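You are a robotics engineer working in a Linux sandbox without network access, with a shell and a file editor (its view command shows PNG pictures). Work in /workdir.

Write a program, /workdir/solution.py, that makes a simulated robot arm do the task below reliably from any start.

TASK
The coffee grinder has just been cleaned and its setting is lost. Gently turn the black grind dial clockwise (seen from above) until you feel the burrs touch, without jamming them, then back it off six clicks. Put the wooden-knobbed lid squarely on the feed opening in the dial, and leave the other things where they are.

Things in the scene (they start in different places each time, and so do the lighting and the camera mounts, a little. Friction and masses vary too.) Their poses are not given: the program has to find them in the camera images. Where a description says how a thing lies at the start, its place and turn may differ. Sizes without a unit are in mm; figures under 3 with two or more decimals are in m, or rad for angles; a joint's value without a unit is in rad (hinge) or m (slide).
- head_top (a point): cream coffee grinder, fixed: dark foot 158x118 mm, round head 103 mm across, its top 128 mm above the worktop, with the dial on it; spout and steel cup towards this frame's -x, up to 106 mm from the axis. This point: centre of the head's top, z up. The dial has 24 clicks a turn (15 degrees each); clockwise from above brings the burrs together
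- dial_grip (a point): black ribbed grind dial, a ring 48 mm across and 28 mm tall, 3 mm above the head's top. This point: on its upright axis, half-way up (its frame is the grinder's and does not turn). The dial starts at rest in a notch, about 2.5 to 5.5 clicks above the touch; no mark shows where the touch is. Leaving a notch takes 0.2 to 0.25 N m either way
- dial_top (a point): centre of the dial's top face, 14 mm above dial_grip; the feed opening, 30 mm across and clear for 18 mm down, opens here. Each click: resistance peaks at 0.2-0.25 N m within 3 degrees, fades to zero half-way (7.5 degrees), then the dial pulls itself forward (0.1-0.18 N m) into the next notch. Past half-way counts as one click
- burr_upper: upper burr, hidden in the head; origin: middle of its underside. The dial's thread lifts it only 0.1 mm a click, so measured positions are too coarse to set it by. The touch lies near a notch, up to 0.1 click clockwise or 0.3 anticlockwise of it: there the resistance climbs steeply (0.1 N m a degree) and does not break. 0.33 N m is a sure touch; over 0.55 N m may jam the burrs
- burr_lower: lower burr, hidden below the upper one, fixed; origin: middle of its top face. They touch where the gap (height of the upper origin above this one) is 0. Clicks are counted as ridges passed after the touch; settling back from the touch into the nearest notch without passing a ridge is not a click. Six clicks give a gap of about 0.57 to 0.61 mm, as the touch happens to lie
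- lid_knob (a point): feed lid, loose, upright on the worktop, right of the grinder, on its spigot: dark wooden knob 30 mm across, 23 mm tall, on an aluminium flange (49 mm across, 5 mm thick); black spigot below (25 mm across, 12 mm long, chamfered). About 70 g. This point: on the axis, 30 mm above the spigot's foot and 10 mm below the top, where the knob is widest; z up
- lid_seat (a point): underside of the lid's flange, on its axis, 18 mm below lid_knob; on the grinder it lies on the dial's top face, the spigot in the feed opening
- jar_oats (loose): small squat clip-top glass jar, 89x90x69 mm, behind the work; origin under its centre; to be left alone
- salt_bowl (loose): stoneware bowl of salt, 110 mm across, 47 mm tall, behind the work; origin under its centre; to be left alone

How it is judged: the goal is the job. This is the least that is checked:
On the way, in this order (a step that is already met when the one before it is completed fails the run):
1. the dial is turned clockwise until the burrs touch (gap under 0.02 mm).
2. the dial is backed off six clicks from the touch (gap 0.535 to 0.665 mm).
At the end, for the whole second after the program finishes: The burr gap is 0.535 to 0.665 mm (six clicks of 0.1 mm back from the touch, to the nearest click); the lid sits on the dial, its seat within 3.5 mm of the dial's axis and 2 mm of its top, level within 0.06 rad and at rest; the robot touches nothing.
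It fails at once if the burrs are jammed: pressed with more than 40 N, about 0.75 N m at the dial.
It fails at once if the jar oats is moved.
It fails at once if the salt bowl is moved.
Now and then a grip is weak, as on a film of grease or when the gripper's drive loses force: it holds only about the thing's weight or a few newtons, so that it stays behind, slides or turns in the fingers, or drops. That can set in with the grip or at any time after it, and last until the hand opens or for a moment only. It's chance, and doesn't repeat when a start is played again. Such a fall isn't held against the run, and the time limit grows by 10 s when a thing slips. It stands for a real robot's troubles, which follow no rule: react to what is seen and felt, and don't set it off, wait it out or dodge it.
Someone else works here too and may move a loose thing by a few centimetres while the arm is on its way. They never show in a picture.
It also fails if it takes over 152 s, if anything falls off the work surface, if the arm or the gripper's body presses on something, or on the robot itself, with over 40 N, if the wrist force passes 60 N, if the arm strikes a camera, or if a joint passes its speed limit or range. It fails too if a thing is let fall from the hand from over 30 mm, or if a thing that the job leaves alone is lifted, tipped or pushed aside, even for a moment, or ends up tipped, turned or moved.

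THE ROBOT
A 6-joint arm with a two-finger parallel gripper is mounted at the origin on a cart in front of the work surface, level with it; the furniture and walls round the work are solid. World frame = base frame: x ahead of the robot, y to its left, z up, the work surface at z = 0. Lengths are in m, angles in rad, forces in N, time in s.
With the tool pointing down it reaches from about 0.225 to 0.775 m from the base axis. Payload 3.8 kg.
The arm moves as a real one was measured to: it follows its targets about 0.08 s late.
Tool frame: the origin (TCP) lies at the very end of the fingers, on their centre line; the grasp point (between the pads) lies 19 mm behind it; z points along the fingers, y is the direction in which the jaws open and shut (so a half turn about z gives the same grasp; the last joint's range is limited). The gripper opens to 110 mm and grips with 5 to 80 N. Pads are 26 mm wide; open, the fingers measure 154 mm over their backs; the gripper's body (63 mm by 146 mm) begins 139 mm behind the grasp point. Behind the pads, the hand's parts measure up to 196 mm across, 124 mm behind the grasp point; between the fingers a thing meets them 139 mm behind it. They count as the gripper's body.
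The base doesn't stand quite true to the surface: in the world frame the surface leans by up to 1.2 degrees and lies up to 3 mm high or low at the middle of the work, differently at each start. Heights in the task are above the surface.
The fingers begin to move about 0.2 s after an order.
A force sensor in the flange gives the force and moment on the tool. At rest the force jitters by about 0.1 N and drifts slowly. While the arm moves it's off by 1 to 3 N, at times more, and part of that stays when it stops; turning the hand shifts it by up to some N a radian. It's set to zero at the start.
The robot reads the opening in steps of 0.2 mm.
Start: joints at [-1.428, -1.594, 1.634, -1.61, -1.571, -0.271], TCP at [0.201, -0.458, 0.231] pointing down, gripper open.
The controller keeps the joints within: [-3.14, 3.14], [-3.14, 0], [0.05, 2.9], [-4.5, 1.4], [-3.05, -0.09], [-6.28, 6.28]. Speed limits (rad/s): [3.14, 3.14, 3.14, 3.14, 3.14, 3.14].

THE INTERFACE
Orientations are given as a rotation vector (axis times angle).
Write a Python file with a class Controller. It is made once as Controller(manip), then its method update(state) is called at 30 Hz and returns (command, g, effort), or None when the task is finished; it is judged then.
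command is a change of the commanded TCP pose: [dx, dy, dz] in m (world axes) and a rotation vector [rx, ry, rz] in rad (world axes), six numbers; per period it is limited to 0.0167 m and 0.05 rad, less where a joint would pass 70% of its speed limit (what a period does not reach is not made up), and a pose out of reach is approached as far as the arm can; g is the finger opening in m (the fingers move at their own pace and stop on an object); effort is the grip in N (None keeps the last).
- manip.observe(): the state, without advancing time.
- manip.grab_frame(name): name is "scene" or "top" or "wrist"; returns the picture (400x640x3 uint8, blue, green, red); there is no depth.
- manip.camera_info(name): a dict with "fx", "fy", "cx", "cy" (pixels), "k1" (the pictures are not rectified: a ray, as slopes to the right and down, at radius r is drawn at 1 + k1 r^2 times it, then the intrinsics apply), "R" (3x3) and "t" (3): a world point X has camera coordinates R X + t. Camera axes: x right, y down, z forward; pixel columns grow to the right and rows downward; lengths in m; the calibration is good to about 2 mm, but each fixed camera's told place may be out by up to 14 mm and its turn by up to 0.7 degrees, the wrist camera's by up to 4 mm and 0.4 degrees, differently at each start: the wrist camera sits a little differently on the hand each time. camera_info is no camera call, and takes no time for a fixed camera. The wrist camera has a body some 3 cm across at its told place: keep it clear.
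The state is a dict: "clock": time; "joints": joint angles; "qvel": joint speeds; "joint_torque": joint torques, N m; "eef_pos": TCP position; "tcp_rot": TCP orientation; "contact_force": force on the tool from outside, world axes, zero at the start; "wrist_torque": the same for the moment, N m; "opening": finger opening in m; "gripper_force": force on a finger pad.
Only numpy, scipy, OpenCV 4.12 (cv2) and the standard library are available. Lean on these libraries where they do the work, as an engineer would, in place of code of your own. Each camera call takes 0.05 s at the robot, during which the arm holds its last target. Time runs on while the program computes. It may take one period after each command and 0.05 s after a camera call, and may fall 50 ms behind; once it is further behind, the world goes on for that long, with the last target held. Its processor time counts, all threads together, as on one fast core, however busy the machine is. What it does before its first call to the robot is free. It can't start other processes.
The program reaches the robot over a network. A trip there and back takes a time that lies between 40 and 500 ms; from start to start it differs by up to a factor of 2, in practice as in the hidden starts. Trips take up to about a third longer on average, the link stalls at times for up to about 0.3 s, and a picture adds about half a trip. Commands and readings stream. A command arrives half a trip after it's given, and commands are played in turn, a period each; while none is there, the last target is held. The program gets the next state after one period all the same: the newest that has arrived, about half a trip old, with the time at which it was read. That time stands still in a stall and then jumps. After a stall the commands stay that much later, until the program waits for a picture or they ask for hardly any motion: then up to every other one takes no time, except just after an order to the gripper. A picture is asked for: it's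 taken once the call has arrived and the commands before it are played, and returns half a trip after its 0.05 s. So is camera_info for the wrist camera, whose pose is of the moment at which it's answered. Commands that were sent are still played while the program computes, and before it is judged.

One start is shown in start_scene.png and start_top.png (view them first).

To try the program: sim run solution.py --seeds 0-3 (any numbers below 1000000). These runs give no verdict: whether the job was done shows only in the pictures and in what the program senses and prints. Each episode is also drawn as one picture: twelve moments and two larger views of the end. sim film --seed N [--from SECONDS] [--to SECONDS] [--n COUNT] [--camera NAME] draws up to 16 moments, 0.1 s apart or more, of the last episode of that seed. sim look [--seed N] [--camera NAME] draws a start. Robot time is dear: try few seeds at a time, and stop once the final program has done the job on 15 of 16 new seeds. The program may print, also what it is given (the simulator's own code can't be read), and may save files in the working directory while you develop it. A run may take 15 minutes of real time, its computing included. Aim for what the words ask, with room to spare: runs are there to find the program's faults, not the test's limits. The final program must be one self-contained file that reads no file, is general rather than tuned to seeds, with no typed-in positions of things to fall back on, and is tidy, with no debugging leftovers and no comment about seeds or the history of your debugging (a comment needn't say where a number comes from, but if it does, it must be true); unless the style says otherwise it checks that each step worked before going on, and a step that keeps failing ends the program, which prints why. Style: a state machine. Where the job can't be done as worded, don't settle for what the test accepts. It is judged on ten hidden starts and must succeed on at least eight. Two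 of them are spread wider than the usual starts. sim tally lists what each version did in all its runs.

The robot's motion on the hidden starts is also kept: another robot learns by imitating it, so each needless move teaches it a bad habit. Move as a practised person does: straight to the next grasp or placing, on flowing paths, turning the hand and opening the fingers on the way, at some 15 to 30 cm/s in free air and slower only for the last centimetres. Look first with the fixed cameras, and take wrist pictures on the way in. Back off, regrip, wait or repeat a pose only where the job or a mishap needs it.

View /workdir/start_scene.png

View /workdir/start_top.png

```bash
cd /workdir; ls -la; sim --help; sim run --help; sim look --help; sim film --help; nproc; python3 -c "import cv2,scipy,numpy;print(cv2.__version__,scipy.__version__,numpy.__version__)"; pip list 2>/dev/null
```

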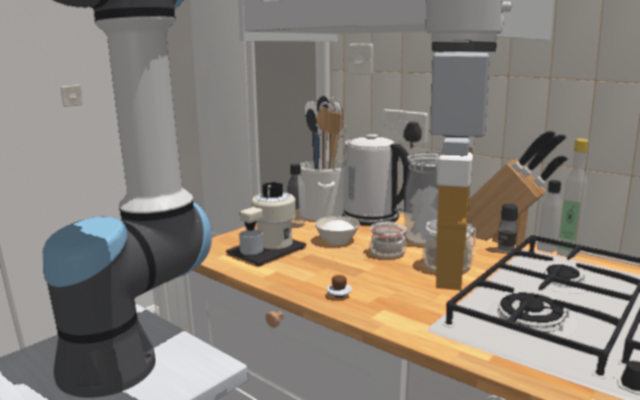

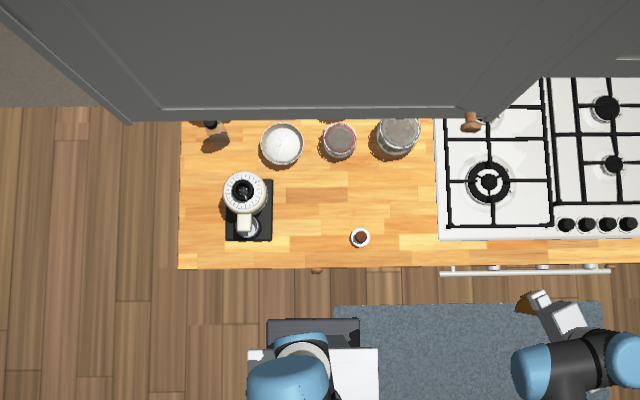

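```text
total 572
drwxr-xr-x  3 agent agent   4096 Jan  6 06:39 .
drwxr-xr-x 23 root  root    4096 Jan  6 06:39 ..
drwxr-xr-x  2 agent agent   4096 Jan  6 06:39 pics
-rw-r--r--  1 agent agent 294279 Jan  1  1970 start_scene.png
-rw-r--r--  1 agent agent 276147 Jan  1  1970 start_top.png
usage: sim [-h] {run,look,film,tally} ...

positional arguments:
  {run,look,film,tally}

options:
  -h, --help            show this help message and exit
usage: sim run [-h] [--seeds SEEDS] [--film] program

positional arguments:
  program

options:
  -h, --help     show this help message and exit
  --seeds SEEDS
  --film
usage: sim look [-h] [--seed SEED] [--camera CAMERA]

options:
  -h, --help       show this help message and exit
  --seed SEED
  --camera CAMERA
usage: sim film [-h] [--seed SEED] [--from START] [--to STOP] [--n N]
                [--camera CAMERA]

options:
  -h, --help       show this help message and exit
  --seed SEED
  --from START
  --to STOP
  --n N
  --camera CAMERA
4
4.12.0 1.16.1 2.3.5
```

```bash
cd /workdir; for s in 0 1 2 3; do sim look --seed $s; done; sim look --seed 0 --camera wrist; sim look --seed 0 --camera top; ls -la pics; sim tally
```

```text
picture: /workdir/pics/look_1.png
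picture: /workdir/pics/look_2.png
picture: /workdir/pics/look_3.png
picture: /workdir/pics/look_4.png
picture: /workdir/pics/look_5.png
picture: /workdir/pics/look_6.png
total 1720
drwxr-xr-x 2 agent agent   4096 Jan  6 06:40 .
drwxr-xr-x 3 agent agent   4096 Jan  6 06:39 ..
-rw-r--r-- 1 agent agent 286364 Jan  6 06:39 look_1.png
-rw-r--r-- 1 agent agent 296546 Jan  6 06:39 look_2.png
-rw-r--r-- 1 agent agent 298711 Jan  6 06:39 look_3.png
-rw-r--r-- 1 agent agent 297975 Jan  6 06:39 look_4.png
-rw-r--r-- 1 agent agent 294426 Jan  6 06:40 look_5.png
-rw-r--r-- 1 agent agent 273845 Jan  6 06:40 look_6.png
no runs yet
```

```bash
cd /workdir; python3 -c "
import cv2,numpy as np
im=[cv2.imread(f'pics/look_{i}.png') for i in range(1,7)]
print([i.shape for i in im])
cv2.imwrite('m.png',np.vstack([np.hstack(im[i:i+2]) for i in (0,2,4)]))"
```

View /workdir/m.png

```text
[(400, 640, 3), (400, 640, 3), (400, 640, 3), (400, 640, 3), (400, 640, 3), (400, 640, 3)]
```

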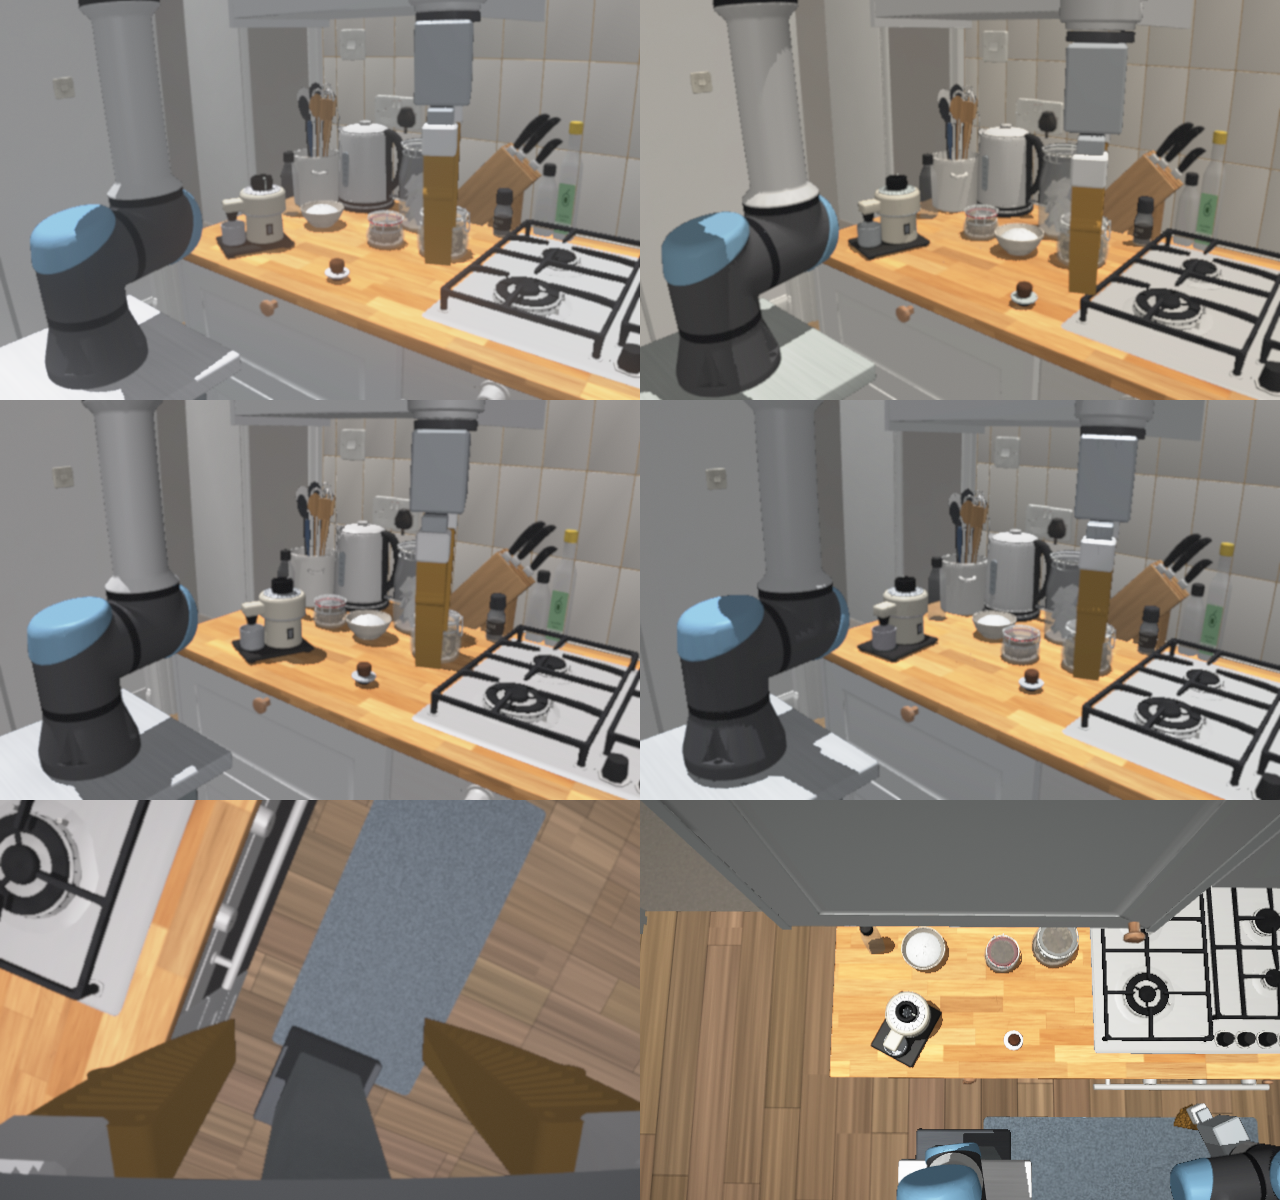

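```bash
cd /workdir; mkdir -p d; cat > probe.py <<'E'
import numpy as np, cv2, pickle, time, os
class Controller:
    def __init__(s, m):
        s.m=m; d={}
        d['state']=m.observe()
        for n in ('top','scene','wrist'):
            d[n]=m.grab_frame(n); print(m.observe()['clock']); d[n+'_i']=m.camera_info(n); print(m.observe()['clock'])
        k=len([f for f in os.listdir('d') if f.startswith('p')])
        pickle.dump(d,open(f'd/p{k}.pk','wb'))
        if k==0:
            print({a:b for a,b in d.items() if a not in('top','scene','wrist')})
    def update(s,st):
        return None
E
sim run probe.py --seeds 0-5; ls d
```

```text
seed 0: ran (4.46 s)
  peaks (forces smoothed over 0.04 s; joint_speed as a share of its limit): {'wrist_N': 0.03, 'joint_speed': 0.0}
  printed:
    0.575
    0.575
    1.4083
    1.4083
    2.35
    2.8833
seed 1: ran (3.8 s)
  peaks (forces smoothed over 0.04 s; joint_speed as a share of its limit): {'wrist_N': 0.03, 'joint_speed': 0.0}
  printed:
    0.45
    0.45
    1.1667
    1.1667
    1.825
    2.3083
seed 2: ran (4.11 s)
  peaks (forces smoothed over 0.04 s; joint_speed as a share of its limit): {'wrist_N': 0.04, 'joint_speed': 0.0}
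  printed:
    0.525
    0.525
    1.2917
    1.2917
    1.9917
    2.575
seed 3: ran (3.83 s)
  peaks (forces smoothed over 0.04 s; joint_speed as a share of its limit): {'wrist_N': 0.03, 'joint_speed': 0.0}
  printed:
    0.4667
    0.4667
    1.225
    1.225
    1.875
    2.3
    {'state': {'clock': 0.0, 'joints': array([-1.428276, -1.594284,  1.6338  , -1.610292, -1.57074 , -0.271296]), 'qvel': array([-1.02697301e-03,  1.27565965e-03, -8.88127373e-06,  1.38446680e-03,
           -4.23851698e-04, -1.23043343e-03]), 'joint_torque': array([-5.21315492e-01, -2.34254859e+01, -2.45760386e+01, -2.81906114e+00,
           -2.63230663e-02, -6.22765388e-03]), 'eef_pos': array([ 0.2010811, -0.4577859,  0.2310945]), 'tcp_rot': array([1.71768220e+00, 2.63039745e+00, 8.23907169e-05]), 'contact_force': array([0., 0., 0.]), 'wrist_torque': array([-0.00647936,  0.00101485,  0.00493938]), 'gripper_force': 0.0, 'opening': 0.110561}, 'top_i': {'fx': 567.009361402024, 'fy': 567.009361402024, 'cx': 321.6162574695396, 'cy': 188.93099191192746, 'k1': -0.03601684276885339, 'R': array([[-0.01198647, -0.9999092 , -0.00615823],
           [-0.98448318,  0.01287937, -0.17500567],
           [ 0.1750691 ,  0.00396497, -0.98454817]]), 't': array([-0.00243765,  0.54311317,  1.35280903])}, 'scene_i': {'fx': 521.8142451153349, 'fy': 521.8142451153349, 'cx': 324.569222465209, 'cy': 204.07499846066972, 'k1': -0.11078080107104679, 'R': array([[ 0.65825351, -0.75189411,  0.03684522],
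           [-0.19423293, -0.21692315, -0.95667022],
           [ 0.72730728,  0.62257498, -0.28883302]]), 't': array([-0.34322703,  0.21745654,  0.76575437])}, 'wrist_i': {'fx': 391.1867723364615, 'fy': 391.1867723364615, 'cx': 314.3127539190063, 'cy': 200.11507484596328, 'k1': -0.06692579876478857, 'R': array([[-9.15514929e-01, -4.02283491e-01,  6.38697611e-04],
           [-3.94062998e-01,  8.97123841e-01,  1.99707707e-01],
           [-8.09121043e-02,  1.82583700e-01, -9.79855308e-01]]), 't': array([0.0068025 , 0.46465769, 0.55551557])}}
seed 4: ran (3.43 s)
  peaks (forces smoothed over 0.04 s; joint_speed as a share of its limit): {'wrist_N': 0.04, 'joint_speed': 0.0}
  printed:
    0.4333
    0.4333
    0.9917
    0.9917
    1.525
    1.8833
seed 5: ran (4.44 s)
  peaks (forces smoothed over 0.04 s; joint_speed as a share of its limit): {'wrist_N': 0.02, 'joint_speed': 0.0}
  printed:
    0.6
    0.6
    1.475
    1.475
    2.2917
    2.85
6 run
p0.pk
p1.pk
p2.pk
p3.pk
p4.pk
p5.pk
```

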